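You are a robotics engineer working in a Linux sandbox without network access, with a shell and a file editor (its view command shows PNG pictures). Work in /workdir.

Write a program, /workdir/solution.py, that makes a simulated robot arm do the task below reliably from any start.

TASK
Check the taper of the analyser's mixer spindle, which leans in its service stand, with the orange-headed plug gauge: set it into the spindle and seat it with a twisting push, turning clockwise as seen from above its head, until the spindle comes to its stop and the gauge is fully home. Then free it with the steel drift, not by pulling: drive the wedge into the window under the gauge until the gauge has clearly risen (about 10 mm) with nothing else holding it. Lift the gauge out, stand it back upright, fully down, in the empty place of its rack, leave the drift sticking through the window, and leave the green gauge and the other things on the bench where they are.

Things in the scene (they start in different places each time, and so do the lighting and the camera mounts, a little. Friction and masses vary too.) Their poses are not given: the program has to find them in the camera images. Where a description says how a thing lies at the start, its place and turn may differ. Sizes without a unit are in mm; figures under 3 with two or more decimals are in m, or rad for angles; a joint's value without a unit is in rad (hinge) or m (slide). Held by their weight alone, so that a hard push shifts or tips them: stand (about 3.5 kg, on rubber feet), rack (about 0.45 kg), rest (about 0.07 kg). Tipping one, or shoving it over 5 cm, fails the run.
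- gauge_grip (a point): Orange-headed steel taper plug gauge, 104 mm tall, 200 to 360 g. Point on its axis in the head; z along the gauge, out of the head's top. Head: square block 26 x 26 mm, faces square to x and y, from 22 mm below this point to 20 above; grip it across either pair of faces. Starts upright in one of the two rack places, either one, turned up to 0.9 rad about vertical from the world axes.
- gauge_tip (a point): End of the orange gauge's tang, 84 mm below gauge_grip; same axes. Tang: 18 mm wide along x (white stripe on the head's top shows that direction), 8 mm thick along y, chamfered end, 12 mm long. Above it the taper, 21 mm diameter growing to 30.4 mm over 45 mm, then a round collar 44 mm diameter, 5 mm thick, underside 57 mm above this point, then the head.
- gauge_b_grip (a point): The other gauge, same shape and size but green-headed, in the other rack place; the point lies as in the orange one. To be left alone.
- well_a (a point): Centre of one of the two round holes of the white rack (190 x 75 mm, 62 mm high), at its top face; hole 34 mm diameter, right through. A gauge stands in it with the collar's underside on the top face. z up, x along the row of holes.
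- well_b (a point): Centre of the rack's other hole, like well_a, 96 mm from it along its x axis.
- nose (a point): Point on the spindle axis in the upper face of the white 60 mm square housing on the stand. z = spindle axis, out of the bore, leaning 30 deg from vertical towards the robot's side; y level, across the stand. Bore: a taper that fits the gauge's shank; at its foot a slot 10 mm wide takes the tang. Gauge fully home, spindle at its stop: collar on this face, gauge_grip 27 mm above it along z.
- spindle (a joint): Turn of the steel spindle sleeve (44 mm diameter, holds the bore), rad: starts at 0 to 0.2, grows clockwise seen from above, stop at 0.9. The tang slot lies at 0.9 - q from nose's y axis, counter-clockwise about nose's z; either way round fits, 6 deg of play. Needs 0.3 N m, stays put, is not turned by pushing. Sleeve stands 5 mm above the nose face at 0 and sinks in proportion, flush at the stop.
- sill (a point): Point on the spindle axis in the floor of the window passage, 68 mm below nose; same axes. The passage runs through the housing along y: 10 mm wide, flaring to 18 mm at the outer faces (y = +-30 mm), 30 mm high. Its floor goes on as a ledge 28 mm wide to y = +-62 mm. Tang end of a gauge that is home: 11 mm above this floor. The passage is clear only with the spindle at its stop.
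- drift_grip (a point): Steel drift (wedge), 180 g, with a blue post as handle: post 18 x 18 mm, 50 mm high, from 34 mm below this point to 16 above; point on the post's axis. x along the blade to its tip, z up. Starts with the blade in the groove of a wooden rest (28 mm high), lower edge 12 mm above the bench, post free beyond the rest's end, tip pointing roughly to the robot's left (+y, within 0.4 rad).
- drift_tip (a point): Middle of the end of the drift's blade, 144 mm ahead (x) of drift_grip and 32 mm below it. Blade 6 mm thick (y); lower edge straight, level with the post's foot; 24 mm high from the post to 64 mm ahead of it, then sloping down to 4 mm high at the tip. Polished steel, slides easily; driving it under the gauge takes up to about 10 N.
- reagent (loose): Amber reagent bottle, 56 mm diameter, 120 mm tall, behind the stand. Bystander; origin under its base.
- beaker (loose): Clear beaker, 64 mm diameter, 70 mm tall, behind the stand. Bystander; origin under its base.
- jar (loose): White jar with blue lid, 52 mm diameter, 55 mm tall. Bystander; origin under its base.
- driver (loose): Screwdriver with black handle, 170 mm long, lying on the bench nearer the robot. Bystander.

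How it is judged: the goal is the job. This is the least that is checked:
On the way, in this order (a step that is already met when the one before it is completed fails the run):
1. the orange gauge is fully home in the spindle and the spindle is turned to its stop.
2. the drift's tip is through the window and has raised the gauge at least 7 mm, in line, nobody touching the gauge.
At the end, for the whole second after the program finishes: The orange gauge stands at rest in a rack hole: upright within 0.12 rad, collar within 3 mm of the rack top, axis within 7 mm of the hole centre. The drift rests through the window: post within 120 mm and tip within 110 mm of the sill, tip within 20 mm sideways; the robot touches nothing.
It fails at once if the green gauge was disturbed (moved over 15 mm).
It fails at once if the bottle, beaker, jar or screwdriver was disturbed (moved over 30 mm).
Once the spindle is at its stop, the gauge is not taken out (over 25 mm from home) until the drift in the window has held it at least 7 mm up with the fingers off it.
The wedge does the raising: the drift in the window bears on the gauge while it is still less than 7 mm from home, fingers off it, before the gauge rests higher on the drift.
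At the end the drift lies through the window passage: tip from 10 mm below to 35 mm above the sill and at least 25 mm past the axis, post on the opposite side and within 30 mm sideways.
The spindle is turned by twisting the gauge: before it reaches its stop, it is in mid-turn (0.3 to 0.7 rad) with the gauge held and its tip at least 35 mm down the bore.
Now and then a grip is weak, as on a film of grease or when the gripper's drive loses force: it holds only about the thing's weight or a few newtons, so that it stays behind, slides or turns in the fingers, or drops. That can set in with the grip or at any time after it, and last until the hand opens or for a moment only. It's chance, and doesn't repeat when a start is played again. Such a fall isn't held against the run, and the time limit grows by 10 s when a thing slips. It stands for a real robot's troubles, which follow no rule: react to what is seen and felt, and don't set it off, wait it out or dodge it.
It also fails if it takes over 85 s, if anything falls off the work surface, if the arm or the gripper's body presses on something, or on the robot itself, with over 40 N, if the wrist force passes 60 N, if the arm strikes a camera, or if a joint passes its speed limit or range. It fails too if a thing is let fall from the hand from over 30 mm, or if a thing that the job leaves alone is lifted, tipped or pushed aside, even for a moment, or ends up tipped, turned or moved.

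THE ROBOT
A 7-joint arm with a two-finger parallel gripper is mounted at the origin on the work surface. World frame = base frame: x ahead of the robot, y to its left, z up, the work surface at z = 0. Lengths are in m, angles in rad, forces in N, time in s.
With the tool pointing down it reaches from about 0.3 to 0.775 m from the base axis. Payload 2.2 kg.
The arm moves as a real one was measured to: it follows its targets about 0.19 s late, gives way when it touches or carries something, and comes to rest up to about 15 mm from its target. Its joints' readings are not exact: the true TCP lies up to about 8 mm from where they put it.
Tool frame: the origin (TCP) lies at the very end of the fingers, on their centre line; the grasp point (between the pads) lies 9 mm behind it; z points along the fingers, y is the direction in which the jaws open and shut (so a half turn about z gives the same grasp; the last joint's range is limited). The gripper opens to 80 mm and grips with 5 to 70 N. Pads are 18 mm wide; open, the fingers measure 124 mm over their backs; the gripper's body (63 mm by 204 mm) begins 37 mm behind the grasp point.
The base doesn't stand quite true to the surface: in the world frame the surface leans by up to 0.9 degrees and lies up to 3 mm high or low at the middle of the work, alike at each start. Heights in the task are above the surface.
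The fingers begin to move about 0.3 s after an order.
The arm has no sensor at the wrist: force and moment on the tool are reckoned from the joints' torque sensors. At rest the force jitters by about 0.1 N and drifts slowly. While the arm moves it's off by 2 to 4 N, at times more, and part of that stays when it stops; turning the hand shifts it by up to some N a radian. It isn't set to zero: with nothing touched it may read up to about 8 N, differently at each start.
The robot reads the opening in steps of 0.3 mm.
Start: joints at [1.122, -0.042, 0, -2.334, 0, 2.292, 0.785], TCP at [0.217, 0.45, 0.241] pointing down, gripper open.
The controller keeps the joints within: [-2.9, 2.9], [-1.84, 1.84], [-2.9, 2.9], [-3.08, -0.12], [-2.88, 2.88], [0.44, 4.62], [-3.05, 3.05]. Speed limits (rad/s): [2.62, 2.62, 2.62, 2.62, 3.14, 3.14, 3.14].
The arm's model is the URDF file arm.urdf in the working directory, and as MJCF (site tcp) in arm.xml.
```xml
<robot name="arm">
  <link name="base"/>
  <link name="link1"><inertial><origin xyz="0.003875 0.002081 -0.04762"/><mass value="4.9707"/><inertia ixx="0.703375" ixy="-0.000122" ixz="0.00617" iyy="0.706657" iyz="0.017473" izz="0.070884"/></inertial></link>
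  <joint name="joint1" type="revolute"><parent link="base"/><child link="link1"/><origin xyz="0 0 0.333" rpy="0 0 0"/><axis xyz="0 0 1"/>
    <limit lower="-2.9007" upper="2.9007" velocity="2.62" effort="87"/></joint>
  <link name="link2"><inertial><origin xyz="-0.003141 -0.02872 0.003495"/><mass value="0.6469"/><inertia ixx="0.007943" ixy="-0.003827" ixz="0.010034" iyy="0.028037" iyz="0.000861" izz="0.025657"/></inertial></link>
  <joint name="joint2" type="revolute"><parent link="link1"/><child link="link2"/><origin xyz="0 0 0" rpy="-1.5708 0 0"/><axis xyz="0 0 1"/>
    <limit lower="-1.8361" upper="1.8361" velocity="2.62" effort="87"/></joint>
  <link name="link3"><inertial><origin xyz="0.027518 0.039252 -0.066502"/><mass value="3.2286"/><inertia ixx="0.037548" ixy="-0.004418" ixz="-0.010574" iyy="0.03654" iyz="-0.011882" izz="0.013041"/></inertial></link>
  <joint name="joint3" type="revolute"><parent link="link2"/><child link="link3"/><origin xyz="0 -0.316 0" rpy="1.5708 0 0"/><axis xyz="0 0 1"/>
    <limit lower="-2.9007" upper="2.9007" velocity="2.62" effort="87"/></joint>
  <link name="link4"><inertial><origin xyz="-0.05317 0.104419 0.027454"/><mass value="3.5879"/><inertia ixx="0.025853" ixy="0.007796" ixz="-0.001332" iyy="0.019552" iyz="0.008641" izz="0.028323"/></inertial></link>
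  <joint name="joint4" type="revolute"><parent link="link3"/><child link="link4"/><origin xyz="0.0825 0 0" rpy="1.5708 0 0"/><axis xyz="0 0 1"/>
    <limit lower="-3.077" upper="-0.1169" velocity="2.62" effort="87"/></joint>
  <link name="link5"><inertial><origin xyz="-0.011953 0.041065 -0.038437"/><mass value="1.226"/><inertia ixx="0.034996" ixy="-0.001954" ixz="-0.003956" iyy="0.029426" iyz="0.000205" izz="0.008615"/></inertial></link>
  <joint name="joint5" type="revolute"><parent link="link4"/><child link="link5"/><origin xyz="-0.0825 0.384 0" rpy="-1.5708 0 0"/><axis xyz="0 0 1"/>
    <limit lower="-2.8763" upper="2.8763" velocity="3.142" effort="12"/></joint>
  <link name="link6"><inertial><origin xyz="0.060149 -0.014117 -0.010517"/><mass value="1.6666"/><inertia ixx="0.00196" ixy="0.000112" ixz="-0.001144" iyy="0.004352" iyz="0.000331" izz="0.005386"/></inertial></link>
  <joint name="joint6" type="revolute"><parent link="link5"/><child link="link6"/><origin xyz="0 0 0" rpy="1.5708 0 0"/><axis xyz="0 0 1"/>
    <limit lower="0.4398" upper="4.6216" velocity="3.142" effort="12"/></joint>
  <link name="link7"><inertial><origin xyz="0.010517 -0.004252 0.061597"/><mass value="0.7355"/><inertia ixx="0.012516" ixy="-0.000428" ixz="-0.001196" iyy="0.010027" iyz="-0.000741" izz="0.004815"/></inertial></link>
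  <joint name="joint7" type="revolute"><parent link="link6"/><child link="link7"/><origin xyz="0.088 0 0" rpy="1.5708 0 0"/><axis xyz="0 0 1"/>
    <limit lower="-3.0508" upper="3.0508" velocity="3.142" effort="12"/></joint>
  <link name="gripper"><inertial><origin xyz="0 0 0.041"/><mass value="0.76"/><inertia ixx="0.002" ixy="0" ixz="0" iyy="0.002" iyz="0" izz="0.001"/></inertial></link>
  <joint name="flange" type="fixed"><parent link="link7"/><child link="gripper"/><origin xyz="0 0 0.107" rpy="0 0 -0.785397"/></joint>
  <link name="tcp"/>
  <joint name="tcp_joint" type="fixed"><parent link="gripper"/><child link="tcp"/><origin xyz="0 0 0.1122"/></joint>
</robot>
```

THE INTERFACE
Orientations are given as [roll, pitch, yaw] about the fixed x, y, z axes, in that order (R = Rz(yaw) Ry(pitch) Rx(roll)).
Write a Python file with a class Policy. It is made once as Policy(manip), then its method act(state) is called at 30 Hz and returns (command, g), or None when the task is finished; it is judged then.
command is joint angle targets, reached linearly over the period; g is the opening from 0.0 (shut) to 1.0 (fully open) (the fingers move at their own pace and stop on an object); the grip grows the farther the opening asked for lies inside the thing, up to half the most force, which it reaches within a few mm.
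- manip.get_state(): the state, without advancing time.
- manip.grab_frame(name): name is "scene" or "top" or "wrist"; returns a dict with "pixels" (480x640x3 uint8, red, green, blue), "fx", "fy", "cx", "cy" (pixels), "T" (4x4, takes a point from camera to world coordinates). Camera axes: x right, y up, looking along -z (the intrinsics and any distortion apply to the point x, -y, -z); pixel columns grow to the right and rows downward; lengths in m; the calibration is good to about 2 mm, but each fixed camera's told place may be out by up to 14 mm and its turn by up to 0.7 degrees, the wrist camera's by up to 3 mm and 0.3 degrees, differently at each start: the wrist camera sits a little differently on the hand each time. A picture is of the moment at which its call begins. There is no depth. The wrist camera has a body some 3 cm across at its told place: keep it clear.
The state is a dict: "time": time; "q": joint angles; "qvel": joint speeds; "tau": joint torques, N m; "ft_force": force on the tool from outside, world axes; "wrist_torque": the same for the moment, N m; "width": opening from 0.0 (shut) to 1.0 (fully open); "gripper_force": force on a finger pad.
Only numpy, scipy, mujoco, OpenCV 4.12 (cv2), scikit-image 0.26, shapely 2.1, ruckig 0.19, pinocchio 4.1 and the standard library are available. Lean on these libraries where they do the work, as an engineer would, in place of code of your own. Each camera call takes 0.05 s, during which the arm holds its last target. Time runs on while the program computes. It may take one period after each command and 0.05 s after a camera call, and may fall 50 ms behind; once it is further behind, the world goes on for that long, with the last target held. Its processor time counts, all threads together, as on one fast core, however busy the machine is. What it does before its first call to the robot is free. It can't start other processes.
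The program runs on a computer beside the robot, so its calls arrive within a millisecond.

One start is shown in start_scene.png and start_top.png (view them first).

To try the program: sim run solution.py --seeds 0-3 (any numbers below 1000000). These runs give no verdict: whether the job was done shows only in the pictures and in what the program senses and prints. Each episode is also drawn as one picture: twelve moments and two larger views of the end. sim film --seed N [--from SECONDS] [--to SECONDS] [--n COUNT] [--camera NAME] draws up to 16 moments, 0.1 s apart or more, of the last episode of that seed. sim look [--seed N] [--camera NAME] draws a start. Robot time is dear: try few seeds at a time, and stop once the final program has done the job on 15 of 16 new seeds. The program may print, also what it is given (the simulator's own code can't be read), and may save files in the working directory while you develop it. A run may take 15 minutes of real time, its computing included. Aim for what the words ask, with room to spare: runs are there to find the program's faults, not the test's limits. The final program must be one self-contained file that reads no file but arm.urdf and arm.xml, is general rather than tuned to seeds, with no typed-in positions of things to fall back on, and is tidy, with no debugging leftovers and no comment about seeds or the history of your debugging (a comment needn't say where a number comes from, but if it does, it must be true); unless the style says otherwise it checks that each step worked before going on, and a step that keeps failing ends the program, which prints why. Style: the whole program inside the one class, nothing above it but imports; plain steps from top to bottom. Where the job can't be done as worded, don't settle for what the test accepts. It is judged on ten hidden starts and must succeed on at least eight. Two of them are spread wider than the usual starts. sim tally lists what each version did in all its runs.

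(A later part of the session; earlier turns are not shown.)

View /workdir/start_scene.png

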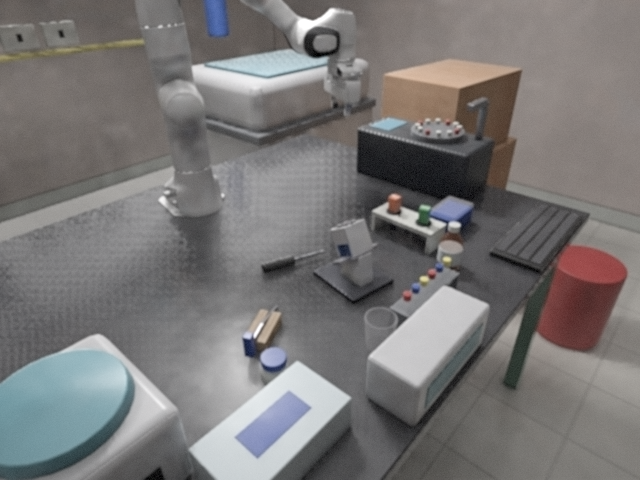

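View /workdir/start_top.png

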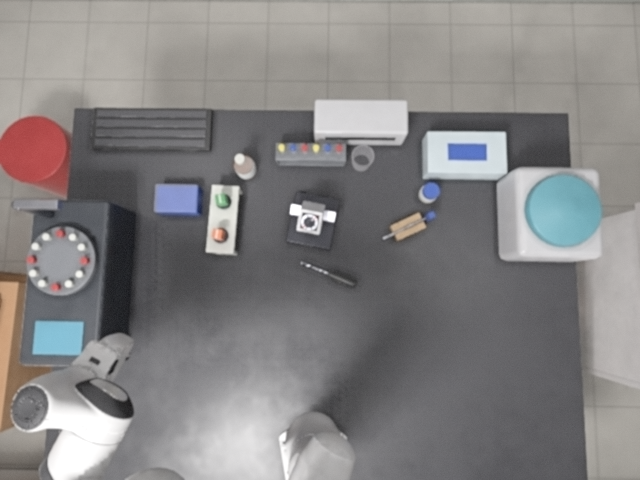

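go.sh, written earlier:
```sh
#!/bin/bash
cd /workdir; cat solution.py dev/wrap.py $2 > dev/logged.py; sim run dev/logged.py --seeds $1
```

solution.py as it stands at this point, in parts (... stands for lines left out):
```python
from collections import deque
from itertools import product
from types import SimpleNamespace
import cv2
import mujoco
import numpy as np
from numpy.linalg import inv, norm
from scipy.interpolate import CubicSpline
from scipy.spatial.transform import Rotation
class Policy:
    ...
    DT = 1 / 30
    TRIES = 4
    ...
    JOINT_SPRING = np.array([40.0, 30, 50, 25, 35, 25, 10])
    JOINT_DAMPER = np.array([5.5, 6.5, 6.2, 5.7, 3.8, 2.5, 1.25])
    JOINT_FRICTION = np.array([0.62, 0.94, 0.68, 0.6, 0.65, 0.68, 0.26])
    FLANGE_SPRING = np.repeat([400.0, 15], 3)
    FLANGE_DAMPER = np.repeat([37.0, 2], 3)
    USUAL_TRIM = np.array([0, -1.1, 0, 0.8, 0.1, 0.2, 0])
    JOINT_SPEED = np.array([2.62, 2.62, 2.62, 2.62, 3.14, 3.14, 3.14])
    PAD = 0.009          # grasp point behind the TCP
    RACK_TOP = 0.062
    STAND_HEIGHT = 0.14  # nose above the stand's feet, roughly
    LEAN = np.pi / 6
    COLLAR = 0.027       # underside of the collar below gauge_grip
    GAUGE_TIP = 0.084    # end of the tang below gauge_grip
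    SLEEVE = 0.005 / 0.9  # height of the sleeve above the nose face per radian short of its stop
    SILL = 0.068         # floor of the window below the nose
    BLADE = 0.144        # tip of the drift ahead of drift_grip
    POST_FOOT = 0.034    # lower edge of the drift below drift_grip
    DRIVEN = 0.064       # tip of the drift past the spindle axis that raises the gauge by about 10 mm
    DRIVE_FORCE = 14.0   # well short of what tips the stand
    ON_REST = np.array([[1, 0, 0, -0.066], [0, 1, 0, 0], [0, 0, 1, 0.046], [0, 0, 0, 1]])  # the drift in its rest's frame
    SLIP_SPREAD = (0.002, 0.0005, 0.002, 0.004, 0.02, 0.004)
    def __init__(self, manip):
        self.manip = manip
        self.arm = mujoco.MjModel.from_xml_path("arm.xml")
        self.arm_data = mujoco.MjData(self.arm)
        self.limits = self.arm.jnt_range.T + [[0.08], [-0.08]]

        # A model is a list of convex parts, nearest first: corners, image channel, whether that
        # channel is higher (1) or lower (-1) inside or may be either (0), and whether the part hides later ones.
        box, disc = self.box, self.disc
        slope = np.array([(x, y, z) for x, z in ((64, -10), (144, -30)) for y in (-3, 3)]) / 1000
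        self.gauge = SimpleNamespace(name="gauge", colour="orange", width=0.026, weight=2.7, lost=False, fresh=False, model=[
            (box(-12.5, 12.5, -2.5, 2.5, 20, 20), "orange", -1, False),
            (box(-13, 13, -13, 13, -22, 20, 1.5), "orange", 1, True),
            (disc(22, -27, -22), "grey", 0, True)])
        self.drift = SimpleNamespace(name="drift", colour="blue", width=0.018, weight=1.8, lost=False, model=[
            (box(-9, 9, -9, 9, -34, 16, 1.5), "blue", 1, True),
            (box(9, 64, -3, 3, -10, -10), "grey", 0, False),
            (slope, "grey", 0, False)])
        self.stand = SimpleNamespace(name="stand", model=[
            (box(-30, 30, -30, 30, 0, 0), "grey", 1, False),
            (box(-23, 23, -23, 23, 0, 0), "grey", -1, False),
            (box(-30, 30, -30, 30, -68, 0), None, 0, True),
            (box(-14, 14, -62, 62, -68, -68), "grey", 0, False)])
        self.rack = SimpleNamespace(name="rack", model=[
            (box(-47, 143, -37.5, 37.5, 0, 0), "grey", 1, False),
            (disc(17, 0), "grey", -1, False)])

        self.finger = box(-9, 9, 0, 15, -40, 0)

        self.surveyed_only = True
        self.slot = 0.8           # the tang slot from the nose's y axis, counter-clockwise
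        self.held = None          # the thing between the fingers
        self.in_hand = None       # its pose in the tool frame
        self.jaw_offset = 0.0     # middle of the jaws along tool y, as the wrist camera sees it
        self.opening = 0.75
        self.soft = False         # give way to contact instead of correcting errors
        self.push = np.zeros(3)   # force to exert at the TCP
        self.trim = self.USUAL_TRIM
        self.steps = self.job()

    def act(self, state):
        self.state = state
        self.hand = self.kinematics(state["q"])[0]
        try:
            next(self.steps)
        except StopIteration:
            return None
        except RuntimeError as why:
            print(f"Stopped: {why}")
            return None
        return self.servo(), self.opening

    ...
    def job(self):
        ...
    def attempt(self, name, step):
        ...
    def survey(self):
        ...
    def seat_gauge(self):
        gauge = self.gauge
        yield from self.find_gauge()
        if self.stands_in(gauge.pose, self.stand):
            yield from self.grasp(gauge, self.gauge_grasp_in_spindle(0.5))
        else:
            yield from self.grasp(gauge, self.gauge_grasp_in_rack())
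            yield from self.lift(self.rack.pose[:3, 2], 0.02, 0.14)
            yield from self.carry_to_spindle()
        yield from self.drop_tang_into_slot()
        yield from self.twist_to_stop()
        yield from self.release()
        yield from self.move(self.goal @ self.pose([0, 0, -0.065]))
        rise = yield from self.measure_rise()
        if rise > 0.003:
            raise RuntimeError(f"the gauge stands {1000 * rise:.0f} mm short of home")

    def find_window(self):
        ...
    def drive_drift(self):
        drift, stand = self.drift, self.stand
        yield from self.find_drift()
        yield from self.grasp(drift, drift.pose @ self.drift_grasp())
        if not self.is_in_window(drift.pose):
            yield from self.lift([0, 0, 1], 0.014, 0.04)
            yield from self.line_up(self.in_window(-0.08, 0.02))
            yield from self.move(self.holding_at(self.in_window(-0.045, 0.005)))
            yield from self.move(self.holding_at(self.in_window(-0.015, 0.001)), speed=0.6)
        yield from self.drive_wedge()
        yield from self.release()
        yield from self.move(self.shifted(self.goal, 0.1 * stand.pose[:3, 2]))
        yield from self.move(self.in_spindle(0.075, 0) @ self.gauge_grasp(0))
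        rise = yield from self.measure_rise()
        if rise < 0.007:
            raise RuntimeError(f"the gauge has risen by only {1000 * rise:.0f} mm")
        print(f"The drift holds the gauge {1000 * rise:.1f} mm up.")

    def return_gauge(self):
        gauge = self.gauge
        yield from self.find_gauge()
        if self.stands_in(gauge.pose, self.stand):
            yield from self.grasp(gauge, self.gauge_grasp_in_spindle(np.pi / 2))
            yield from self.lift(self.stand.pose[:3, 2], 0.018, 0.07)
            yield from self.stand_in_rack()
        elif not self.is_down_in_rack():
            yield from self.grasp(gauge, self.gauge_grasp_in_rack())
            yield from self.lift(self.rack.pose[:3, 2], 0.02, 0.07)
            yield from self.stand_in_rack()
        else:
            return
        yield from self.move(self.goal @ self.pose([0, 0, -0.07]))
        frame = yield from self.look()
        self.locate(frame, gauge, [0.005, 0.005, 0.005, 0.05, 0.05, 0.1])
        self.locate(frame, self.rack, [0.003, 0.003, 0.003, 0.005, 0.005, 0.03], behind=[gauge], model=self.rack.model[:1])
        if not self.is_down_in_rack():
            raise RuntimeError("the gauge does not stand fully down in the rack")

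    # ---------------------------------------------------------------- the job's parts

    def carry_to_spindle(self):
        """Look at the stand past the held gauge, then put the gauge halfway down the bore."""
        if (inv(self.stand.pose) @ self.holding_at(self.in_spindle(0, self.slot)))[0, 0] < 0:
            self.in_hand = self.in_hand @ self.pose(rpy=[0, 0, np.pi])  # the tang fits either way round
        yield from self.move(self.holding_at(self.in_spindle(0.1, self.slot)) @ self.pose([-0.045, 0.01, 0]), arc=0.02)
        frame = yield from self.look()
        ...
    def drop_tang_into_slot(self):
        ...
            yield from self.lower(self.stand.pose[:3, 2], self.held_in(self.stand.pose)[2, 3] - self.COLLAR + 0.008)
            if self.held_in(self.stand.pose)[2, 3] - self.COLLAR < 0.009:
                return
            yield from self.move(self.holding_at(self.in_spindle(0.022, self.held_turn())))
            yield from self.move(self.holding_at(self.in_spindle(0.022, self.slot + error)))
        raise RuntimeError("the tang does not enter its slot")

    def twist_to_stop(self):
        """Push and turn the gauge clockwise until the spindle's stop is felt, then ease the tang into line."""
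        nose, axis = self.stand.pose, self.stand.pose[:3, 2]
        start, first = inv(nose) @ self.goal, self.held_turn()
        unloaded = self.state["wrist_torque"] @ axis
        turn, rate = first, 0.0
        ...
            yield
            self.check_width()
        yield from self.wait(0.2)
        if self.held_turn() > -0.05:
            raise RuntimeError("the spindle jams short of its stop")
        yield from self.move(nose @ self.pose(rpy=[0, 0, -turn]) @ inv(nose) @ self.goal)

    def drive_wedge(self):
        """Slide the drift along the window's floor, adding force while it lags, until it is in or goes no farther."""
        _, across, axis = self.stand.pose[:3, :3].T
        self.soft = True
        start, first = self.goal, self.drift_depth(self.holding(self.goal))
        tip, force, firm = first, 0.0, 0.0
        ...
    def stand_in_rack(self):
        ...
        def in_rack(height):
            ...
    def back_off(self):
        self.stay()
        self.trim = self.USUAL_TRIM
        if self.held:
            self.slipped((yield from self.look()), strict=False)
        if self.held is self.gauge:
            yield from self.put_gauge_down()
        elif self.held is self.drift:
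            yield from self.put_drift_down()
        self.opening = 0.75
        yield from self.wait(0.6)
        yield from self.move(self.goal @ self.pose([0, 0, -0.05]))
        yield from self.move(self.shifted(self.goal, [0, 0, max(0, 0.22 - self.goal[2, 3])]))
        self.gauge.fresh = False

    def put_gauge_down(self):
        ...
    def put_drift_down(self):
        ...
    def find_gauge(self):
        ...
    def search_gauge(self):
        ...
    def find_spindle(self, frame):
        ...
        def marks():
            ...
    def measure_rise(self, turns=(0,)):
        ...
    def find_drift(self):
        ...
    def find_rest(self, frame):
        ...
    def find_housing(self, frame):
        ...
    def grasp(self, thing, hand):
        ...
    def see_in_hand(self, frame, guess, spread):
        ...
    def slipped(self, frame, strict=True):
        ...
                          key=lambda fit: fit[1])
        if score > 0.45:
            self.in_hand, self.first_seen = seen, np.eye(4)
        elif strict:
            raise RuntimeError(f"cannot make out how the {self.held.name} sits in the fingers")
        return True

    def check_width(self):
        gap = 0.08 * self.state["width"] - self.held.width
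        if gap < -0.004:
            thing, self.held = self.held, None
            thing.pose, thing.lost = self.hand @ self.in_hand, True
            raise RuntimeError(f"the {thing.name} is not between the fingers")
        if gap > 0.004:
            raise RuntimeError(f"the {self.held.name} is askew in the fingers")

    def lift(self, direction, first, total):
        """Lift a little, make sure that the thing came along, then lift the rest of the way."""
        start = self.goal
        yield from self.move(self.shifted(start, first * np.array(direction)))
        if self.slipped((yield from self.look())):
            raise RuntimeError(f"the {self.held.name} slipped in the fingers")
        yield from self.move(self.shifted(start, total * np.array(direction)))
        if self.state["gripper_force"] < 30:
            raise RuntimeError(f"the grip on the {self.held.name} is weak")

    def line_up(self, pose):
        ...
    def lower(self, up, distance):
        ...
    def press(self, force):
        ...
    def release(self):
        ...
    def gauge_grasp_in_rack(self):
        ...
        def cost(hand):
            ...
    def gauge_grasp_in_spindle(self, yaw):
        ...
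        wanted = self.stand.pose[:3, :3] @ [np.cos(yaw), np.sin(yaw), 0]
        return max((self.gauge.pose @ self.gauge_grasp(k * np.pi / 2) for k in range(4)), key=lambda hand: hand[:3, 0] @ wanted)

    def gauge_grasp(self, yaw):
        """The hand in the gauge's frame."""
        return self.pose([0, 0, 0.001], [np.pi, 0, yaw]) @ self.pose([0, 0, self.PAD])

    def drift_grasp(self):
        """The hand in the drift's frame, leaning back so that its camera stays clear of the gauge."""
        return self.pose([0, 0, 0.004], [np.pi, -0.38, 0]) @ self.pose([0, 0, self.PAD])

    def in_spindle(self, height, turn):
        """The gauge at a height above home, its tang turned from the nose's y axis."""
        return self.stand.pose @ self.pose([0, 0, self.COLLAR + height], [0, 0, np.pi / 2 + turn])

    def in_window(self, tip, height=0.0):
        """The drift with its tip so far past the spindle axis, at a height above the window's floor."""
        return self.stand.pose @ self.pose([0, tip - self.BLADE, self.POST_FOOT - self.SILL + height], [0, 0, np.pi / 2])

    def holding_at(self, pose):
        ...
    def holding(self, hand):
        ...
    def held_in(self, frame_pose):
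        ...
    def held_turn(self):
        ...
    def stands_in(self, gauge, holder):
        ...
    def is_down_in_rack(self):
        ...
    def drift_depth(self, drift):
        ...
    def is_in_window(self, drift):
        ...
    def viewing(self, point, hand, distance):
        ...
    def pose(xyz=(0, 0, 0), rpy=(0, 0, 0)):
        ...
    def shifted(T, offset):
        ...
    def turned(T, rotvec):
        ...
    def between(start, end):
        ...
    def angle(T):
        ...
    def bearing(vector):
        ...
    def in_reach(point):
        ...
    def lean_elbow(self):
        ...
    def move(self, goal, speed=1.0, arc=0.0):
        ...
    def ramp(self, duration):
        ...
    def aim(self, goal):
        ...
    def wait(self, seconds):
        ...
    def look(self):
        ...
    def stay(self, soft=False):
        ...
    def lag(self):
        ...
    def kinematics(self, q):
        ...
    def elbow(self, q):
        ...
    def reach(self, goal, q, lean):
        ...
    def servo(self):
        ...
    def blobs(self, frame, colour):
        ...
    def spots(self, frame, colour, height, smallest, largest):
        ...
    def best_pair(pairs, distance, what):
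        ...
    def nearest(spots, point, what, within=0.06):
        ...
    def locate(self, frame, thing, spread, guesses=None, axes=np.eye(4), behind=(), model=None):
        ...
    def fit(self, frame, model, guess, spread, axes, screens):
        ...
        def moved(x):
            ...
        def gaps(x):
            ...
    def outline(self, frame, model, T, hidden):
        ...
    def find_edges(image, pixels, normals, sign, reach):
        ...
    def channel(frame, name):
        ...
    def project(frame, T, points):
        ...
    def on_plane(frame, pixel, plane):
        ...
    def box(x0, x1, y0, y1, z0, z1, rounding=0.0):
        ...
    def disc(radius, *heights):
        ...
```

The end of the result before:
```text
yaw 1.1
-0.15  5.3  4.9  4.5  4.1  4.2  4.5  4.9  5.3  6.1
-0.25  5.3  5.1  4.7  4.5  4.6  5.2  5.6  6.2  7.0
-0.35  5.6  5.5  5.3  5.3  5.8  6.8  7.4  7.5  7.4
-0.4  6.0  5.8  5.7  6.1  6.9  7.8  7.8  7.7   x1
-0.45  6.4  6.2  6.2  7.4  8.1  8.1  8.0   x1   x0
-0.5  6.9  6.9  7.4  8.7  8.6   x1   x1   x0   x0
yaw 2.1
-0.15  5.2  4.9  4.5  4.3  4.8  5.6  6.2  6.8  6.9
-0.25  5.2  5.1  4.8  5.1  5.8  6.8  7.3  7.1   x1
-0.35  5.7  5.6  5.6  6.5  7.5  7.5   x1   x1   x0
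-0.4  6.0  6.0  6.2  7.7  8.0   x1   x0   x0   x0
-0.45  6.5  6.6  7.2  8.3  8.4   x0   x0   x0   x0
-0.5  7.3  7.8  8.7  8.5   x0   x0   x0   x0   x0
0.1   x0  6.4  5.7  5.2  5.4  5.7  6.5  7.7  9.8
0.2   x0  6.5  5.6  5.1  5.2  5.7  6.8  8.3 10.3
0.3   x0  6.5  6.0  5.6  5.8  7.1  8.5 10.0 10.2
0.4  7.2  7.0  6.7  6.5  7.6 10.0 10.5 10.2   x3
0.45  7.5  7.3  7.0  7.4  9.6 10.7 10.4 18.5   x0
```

```bash
cd /workdir; python3 - <<'E'
s=open('solution.py').read()
a=s.index("    def drift_grasp(self");b=s.index("    def in_spindle(self")
s=s[:a]+'''    def drift_grasp(self):
        """The hand in the drift's frame. It leans back to keep its camera clear of the gauge, less so at full stretch."""
        wrist = self.rest @ self.ON_REST @ [-0.08, 0, 0, 1]
        pitch = np.interp(norm(wrist[:2]), [0.76, 0.795], [0.38, 0.22])
        return self.pose([0, 0, 0.004], [np.pi, -pitch, 0]) @ self.pose([0, 0, self.PAD])

'''+s[b:]
open('solution.py','w').write(s)
E
cat > dev/inj.py <<'E'

class Policy(Policy):
    """Loosens the grip at chosen moments: (method, call number) -> (delay, duration, squeeze in mm)."""
    def __init__(s,m):
        super().__init__(m); s.n={}; s.inj=None
        for name in ('lift','line_up','twist_to_stop','drive_wedge','carry_to_spindle','stand_in_rack'):
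            setattr(s,name,s.hook(name,getattr(s,name)))
    def hook(s,name,f):
        def g(*a,**k):
            s.n[name]=s.n.get(name,0)+1
            spec=PLAN[hashlib.md5(s.frames[1]['T'].tobytes()).hexdigest()[:4]].get((name,s.n[name]))
            if spec:
                t=s.state['time']+spec[0]; s.inj=(t,t+spec[1],(s.held.width-spec[2]/1e3)/.08); print(f'>>> inject {name} at {t:.1f}',spec)
            return f(*a,**k)
        return g
    def act(s,st):
        r=super().act(st)
        if r is None or not s.inj: return r
        if r[1]>0 or st['time']>s.inj[1]: s.inj=None
        elif st['time']>=s.inj[0]: return r[0],s.inj[2]
        return r
E
cat > dev/planA.py <<'E'
PLAN={'0118':{('lift',1):(0,9,.1),('twist_to_stop',1):(.3,9,.3)},
      '291d':{('lift',2):(0,9,.1),('drive_wedge',1):(.6,9,.1),('lift',4):(0,9,.05)}}
E
cat dev/inj.py dev/planA.py > dev/x.py; dev/go.sh 4,6 dev/x.py || true
```

```text
seed 4: ran (14.77 s, 1.1 s of it while the program computed)
  peaks (forces smoothed over 0.04 s; joint_speed as a share of its limit): {'wrist_N': 5.62, 'joint_speed': 0.62}
  printed:
    2.6 #2 gauge [452.2 246.6  83.1] [  0.1   0.1 164.2] sc 0.93
    3.6 #3 gauge [451.1 247.6  85.6] [  0.2   0.2 164.2] sc 0.84
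    >>> inject lift at 5.2 (0, 9, 0.1)
    5.9 #5   hand gauge px 1.1 sc 0.84 f 2
    Trying to seat the gauge: the grip on the gauge is weak.
    7.0 #6   hand gauge px 2.6 sc 0.07 f 0 SLIP [0. 0. 0.] [0. 0. 0.] 0.10
    8.7 #7   hand gauge px 0.9 sc 0.00 f 0 SLIP [0. 0. 0.] [0. 0. 0.] 0.03
    Trying to seat the gauge: cannot make out how the gauge sits in the fingers.
    9.3 #8   hand gauge px 1.7 sc 0.01 f 0 SLIP [0. 0. 0.] [0. 0. 0.] 0.05
    11.1 #9   hand gauge px 0.7 sc 0.00 f 0 SLIP [0. 0. 0.] [0. 0. 0.] 0.03
    Trying to seat the gauge: cannot make out how the gauge sits in the fingers.
    11.5 #10   hand gauge px 0.7 sc 0.00 f 0 SLIP [0. 0. 0.] [0. 0. 0.] 0.03
    13.3 #11   hand gauge px 0.6 sc 0.00 f 0 SLIP [0. 0. 0.] [0. 0. 0.] 0.03
    Trying to seat the gauge: cannot make out how the gauge sits in the fingers.
    Stopped: could not seat the gauge in 4 tries
    saved 0118 weak [(6.0, 1), (6.0, 0), (6.2, 0), (6.2, 0), (6.3, 0), (6.5, 0), (6.5, 0), (6.7, 0), (6.8, 0), (6.8, 0), (7.0, 0), (7.3, 0)]
seed 6: ran (19.97 s, 0.82 s of it while the program computed)
  peaks (forces smoothed over 0.04 s; joint_speed as a share of its limit): {'wrist_N': 5.19, 'joint_speed': 0.62}
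  printed:
    2.9 #2 gauge [537.3 327.4  87.5] [  0.4   0.1 174.8] sc 0.94
    3.8 #3 gauge [536.7 328.   89.2] [  0.4   0.2 175. ] sc 0.87
    6.1 #5   hand gauge px 9.1 sc 0.17 f 7 SLIP [-0.5  0.2 21.3] [-0.  -0.5  0. ] 0.87
    Trying to seat the gauge: the gauge slipped in the fingers.
    6.4 #6   hand gauge px 0.1 sc 0.86 f 7
    10.4 #7 gauge [539.3 327.   87.8] [-0.4 -0.5 -4.8] sc 0.96
    11.3 #8 gauge [538.8 327.7  89. ] [-0.4 -0.6 -5.1] sc 0.89
    >>> inject lift at 13.0 (0, 9, 0.1)
    13.6 #10   hand gauge px 0.5 sc 0.87 f 35
    Trying to seat the gauge: the grip on the gauge is weak.
    14.7 #11   hand gauge px 15.8 sc 0.09 f 0 SLIP [0. 0. 0.] [0. 0. 0.] 0.08
    16.4 #12   hand gauge px 0.5 sc 0.00 f 0 SLIP [0. 0. 0.] [0. 0. 0.] 0.07
    Trying to seat the gauge: cannot make out how the gauge sits in the fingers.
    16.9 #13   hand gauge px 0.5 sc 0.00 f 0 SLIP [0. 0. 0.] [0. 0. 0.] 0.07
    18.5 #14   hand gauge px 0.5 sc 0.00 f 0 SLIP [0. 0. 0.] [0. 0. 0.] 0.07
    Trying to seat the gauge: cannot make out how the gauge sits in the fingers.
    Stopped: could not seat the gauge in 4 tries
    saved 291d weak [(5.4, 8), (5.5, 7), (5.6, 7), (5.7, 7), (5.8, 7), (5.9, 7), (6.0, 7), (6.3, 7), (6.5, 7), (6.6, 7), (6.7, 7), (6.8, 7)]
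seed 4 drawn, picture: /workdir/pics/film_19_4.png
seed 6 drawn, picture: /workdir/pics/film_19_6.png
2 run
```

```bash
cd /workdir; python3 - <<'E'
s=open('solution.py').read()
a=s.index("    def check_width(self");b=s.index("    def lift(self")
s=s[:a]+'''    def check_width(self):
        gap = 0.08 * self.state["width"] - self.held.width
        if gap < -0.004 or self.ticks_empty > 6:
            thing, self.held = self.held, None
            thing.pose, thing.lost = self.hand @ self.in_hand, True
            raise RuntimeError(f"the {thing.name} is not between the fingers")
        if gap > 0.004:
            raise RuntimeError(f"the {self.held.name} is askew in the fingers")

'''+s[b:]
s=s.replace('''        self.hand = self.kinematics(state["q"])[0]
''','''        self.hand = self.kinematics(state["q"])[0]
        self.ticks_empty = self.ticks_empty + 1 if state["gripper_force"] < 0.1 else 0
''').replace("        self.opening = 0.75\n        self.soft","        self.ticks_empty = 0      # periods for which the pads have felt nothing\n        self.opening = 0.75\n        self.soft")
open('solution.py','w').write(s)
E
cat > dev/planA.py <<'E'
PLAN={'0118':{('lift',1):(0,9,.1),('twist_to_stop',1):(.3,9,.3)},
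      '291d':{('lift',2):(-.1,9,.1),('drive_wedge',1):(.6,9,.1)},
      'e6f7':{('carry_to_spindle',1):(.6,.9,.17),('line_up',2):(.2,9,.15)}}
E
cat dev/inj.py dev/planA.py > dev/x.py; dev/go.sh 4-6 dev/x.py
```

```text
seed 4: ran (54.88 s)
  peaks (forces smoothed over 0.04 s; joint_speed as a share of its limit): {'wrist_N': 13.11, 'joint_speed': 0.62}
  printed:
    2.6 #2 gauge [452.2 246.6  83.2] [  0.1   0.1 164.2] sc 0.93
    3.5 #3 gauge [451.2 247.6  85.6] [  0.2   0.2 164.2] sc 0.84
    >>> inject lift at 5.2 (0, 9, 0.1)
    5.8 #5   hand gauge px 1.2 sc 0.85 f 2
    Trying to seat the gauge: the gauge is not between the fingers.
    11.6 #7 gauge [452.8 245.6  83. ] [  0.1   0.3 164.1] sc 0.95
    12.5 #8 gauge [452.  246.9  85.5] [  0.1   0.4 164.2] sc 0.85
    14.8 #10   hand gauge px 0.8 sc 0.80 f 35
    17.3 #11   hand gauge px 1.2 sc 0.91 f 35
    17.3 #11 stand [617.4  38.2 141.4] [ -1.7 -30.3  -8.4] sc 0.87
    18.1 #12   hand gauge px 1.1 sc 0.92 f 35
    >>> inject twist_to_stop at 20.4 (0.3, 9, 0.3)
    24.9 #13 stand [618.4  38.5 141.2] [ -1.8 -30.3  -8.3] sc 0.8
    24.9 #13 gauge [604.9  41.5 163.8] [-30.4   2.   82.1] sc 0.87
       RISE [-0.5  0.2 -0.6] [ 0.2 -0.1  1.3]
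    27.6 #14 stand [616.5  37.  139.7] [ -2.  -30.2  -8.2] sc 0.78
    31.5 #15 drift [ 558.8 -348.8   47.2] [  0.    0.2 119. ] sc 0.95
    32.4 #16 drift [ 557.7 -347.8   46.5] [  0.1   0.3 118.8] sc 0.9
    34.6 #18   hand drift px 1.0 sc 0.76 f 35
    37.1 #19   hand drift px 4.7 sc 0.73 f 35
    44.3 #20 stand [617.7  43.7 141.3] [ -2.  -30.3  -9.2] sc 0.88
    44.3 #20 gauge [596.5  48.1 171.7] [-32.9   3.3  83.2] sc 0.9
       RISE [-2.  -0.1 10.2] [ 0.4 -2.7  3.7]
    The drift holds the gauge 10.2 mm up.
    44.9 #21 gauge [596.9  47.9 171. ] [-33.    3.1  83.7] sc 0.83
    47.2 #23   hand gauge px 0.4 sc 0.89 f 35
    49.2 #24   hand gauge px 0.3 sc 0.94 f 35
    49.2 #24 rack [451.6 246.2  60.9] [ -0.3  -0.5 -14.2] sc 1.0
    50.1 #25   hand gauge px 0.2 sc 0.97 f 35
    53.5 #26 gauge [453.3 246.3  86.3] [-0.6  0.7 90.7] sc 0.89
    53.5 #26 rack [451.9 247.6  61. ] [ -0.5  -0.4 -14.2] sc 0.93
    Done: gauge seated, freed with the drift and back in its rack.
    saved 0118 weak [(5.9, 2), (6.0, 0), (6.1, 0), (6.2, 0), (6.3, 0), (21.1, 8), (21.1, 8), (21.2, 8), (21.4, 8), (21.4, 8), (21.6, 8), (21.6, 8)]
seed 5: ran (84.45 s, 0.93 s of it while the program computed)
  peaks (forces smoothed over 0.04 s; joint_speed as a share of its limit): {'wrist_N': 15.53, 'joint_speed': 0.62}
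  printed:
    2.9 #2 gauge [504.1 364.1  83.2] [ -0.   -0.2 -35.7] sc 0.93
    4.1 #3 gauge [503.8 364.6  85.1] [  0.   -0.5 -36.2] sc 0.88
    6.3 #5   hand gauge px 0.9 sc 0.90 f 35
    >>> inject carry_to_spindle at 7.9 (0.6, 0.9, 0.17)
    9.0 #6   hand gauge px 3.2 sc 0.10 f 2 SLIP [-4.2  0.1  6.6] [ -0.  -21.3   0. ] 0.88
    9.0 #6 stand [610.7  58.7 143.1] [ -1.5 -30.2  -4. ] sc 0.98
    10.6 #7   hand gauge px 2.0 sc 0.83 f 35
    Trying to seat the gauge: no stop was felt.
    15.6 #8   hand gauge px 4.4 sc 0.67 f 36
    20.0 #9 stand [609.9  59.5 143.3] [ -1.6 -30.3  -4. ] sc 0.93
    20.0 #9 gauge [596.1  61.5 166.5] [-30.7  -2.4  79.7] sc 0.89
       RISE [-0.   0.5  0.1] [ 0.4 -0.4 -6.7]
    22.1 #10 gauge [597.1  58.8 164.8] [-30.7  -2.3  78.6] sc 0.83
    Trying to seat the gauge: no stop was felt.
    26.0 #12   hand gauge px 19.0 sc 0.56 f 35 SLIP [-5.5  0.5  1.2] [ 0.  -4.7  0. ] 0.61
    31.1 #13 stand [609.8  59.6 143.3] [ -1.6 -30.3  -4. ] sc 0.97
    31.1 #13 gauge [596.1  61.6 166.7] [-30.8  -2.6  79.5] sc 0.92
       RISE [0.1 0.6 0.2] [ 0.5 -0.4 -6.9]
    33.3 #14 gauge [597.2  58.8 164.9] [-30.7  -2.5  78.5] sc 0.83
    38.8 #16 stand [610.9  57.4 142.8] [ -1.7 -30.3  -3.9] sc 0.98
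    38.8 #16 gauge [597.6  58.8 164.5] [-31.2   1.9  85.2] sc 0.88
       RISE [-0.2 -0.4 -1.5] [-0.4 -0.8  0.2]
    41.4 #17 stand [608.2  58.  141.1] [ -1.7 -30.1  -3.8] sc 0.94
    44.7 #18 drift [ 607.3 -309.7   48.1] [-0.2  0.2 85.6] sc 0.97
    45.7 #19 drift [ 606.8 -308.1   48.7] [-0.3  0.3 85.4] sc 0.94
    48.0 #21   hand drift px 0.7 sc 0.89 f 35
    >>> inject line_up at 48.7 (0.2, 9, 0.15)
    50.4 #22   hand drift px 3.4 sc 0.18 f 2 SLIP [-3.5 -0.2  1.3] [  0.  -47.6   0. ] 0.82
    The drift slipped in the fingers.
    Trying to drive the drift: the grip on the drift does not hold.
    50.7 #23   hand drift px 0.5 sc 0.86 f 2
    53.4 #24   hand drift px 13.9 sc 0.75 f 2 SLIP [0.9 0.4 0.9] [-0.2 11.   0. ] 0.94
    61.2 #25 drift [ 525.8 -353.2   37.7] [ 0.1  0.5 89.7] sc 0.96
    62.1 #26 drift [ 525.4 -352.4   36.4] [-0.1  0.7 89.6] sc 0.95
    64.3 #28   hand drift px 0.2 sc 0.93 f 35
    66.5 #29   hand drift px 5.8 sc 0.78 f 35
    73.7 #30 stand [609.5  62.7 143. ] [ -1.7 -30.2  -4.5] sc 0.87
    73.7 #30 gauge [589.1  65.7 173.2] [-33.1   2.7  87.9] sc 0.86
       RISE [-1.2  0.7  9.5] [ 0.6 -3.   3.4]
    The drift holds the gauge 9.5 mm up.
    74.3 #31 gauge [589.2  65.5 172.3] [-33.1   2.6  88.3] sc 0.84
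    76.6 #33   hand gauge px 0.3 sc 0.94 f 35
    78.8 #34   hand gauge px 1.0 sc 0.99 f 35
    78.8 #34 rack [504.2 364.   60.8] [  0.1   0.1 159.4] sc 0.95
    79.7 #35   hand gauge px 0.9 sc 0.99 f 35
    83.0 #36 gauge [504.  363.1  85.7] [-1.   0.5 89.5] sc 0.93
    83.0 #36 rack [504.2 365.3  60.9] [  0.1   0.2 159.4] sc 0.95
    Done: gauge seated, freed with the drift and back in its rack.
    saved e6f7 weak [(8.6, 3), (8.7, 2), (8.8, 1), (8.9, 2), (9.0, 2), (49.2, 2), (49.3, 3), (49.4, 2), (49.5, 2), (49.6, 2), (49.7, 2), (49.8, 2)]
seed 6: ran (45.48 s, 0.07 s of it while the program computed)
  peaks (forces smoothed over 0.04 s; joint_speed as a share of its limit): {'wrist_N': 13.68, 'joint_speed': 0.62}
  printed:
    2.8 #2 gauge [537.2 327.5  87.6] [-0.4 -0.  -5.2] sc 0.94
    3.7 #3 gauge [536.8 328.   89.3] [-0.4 -0.2 -5.1] sc 0.87
    6.0 #5   hand gauge px 0.2 sc 0.90 f 35
    8.6 #6   hand gauge px 3.1 sc 0.97 f 35
    8.6 #6 stand [608.7  63.8 145.1] [ -1.6 -30.1  -4.9] sc 0.94
    9.3 #7   hand gauge px 2.8 sc 0.98 f 35
    15.8 #8 stand [608.7  64.1 144.9] [ -1.6 -30.2  -4.8] sc 0.9
    15.8 #8 gauge [595.   66.3 167.3] [-30.1   0.6  83.9] sc 0.89
       RISE [-0.7  0.5 -0.6] [ 0.5  0.1 -0.8]
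    18.6 #9 stand [607.9  61.2 143.6] [ -1.8 -30.1  -4.7] sc 0.82
    20.3 #10 drift [ 416.1 -221.    50. ] [ 0.1  0.1 86.4] sc 0.94
    21.2 #11 drift [ 415.6 -219.6   50. ] [-0.1  0.2 86.4] sc 0.86
    >>> inject lift at 22.8 (-0.1, 9, 0.1)
    23.4 #13   hand drift px 3.6 sc 0.76 f 1
    Trying to drive the drift: the drift is not between the fingers.
    26.9 #14 drift [ 415.8 -228.9   50.4] [ 0.1  0.3 86.2] sc 0.95
    27.8 #15 drift [ 415.2 -227.9   50.1] [-0.1  0.4 86. ] sc 0.86
    30.1 #17   hand drift px 0.6 sc 0.86 f 35
    31.9 #18   hand drift px 2.3 sc 0.77 f 35
    >>> inject drive_wedge at 33.9 (0.6, 9, 0.1)
    38.9 #19 stand [609.5  63.8 145.4] [ -2.  -30.1  -4.8] sc 0.94
    38.9 #19 gauge [591.4  66.8 171.6] [-32.6   3.4  85.9] sc 0.92
       RISE [-1.5  0.1  4.9] [-0.7 -2.5  2.4]
    Trying to drive the drift: the gauge has risen by only 5 mm.
    41.7 #20 drift [618.3  -7.2 114.8] [-29.9   1.5  85.7] sc 0.3
    Trying to drive the drift: cannot make out the drift.
    44.0 #21 drift [618.3  -7.2 114.8] [-29.9   1.5  85.7] sc 0.31
    Trying to drive the drift: cannot make out the drift.
    Stopped: could not drive the drift in 4 tries
    saved 291d weak [(23.4, 1), (23.6, 1), (23.7, 0), (23.8, 0), (34.5, 1), (34.5, 3), (34.6, 3), (34.8, 3), (34.9, 2), (35.0, 1), (35.0, 2), (35.1, 2)]
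seed 4 drawn, picture: /workdir/pics/film_22_4.png
seed 5 drawn, picture: /workdir/pics/film_22_5.png
seed 6 drawn, picture: /workdir/pics/film_22_6.png
3 run
```

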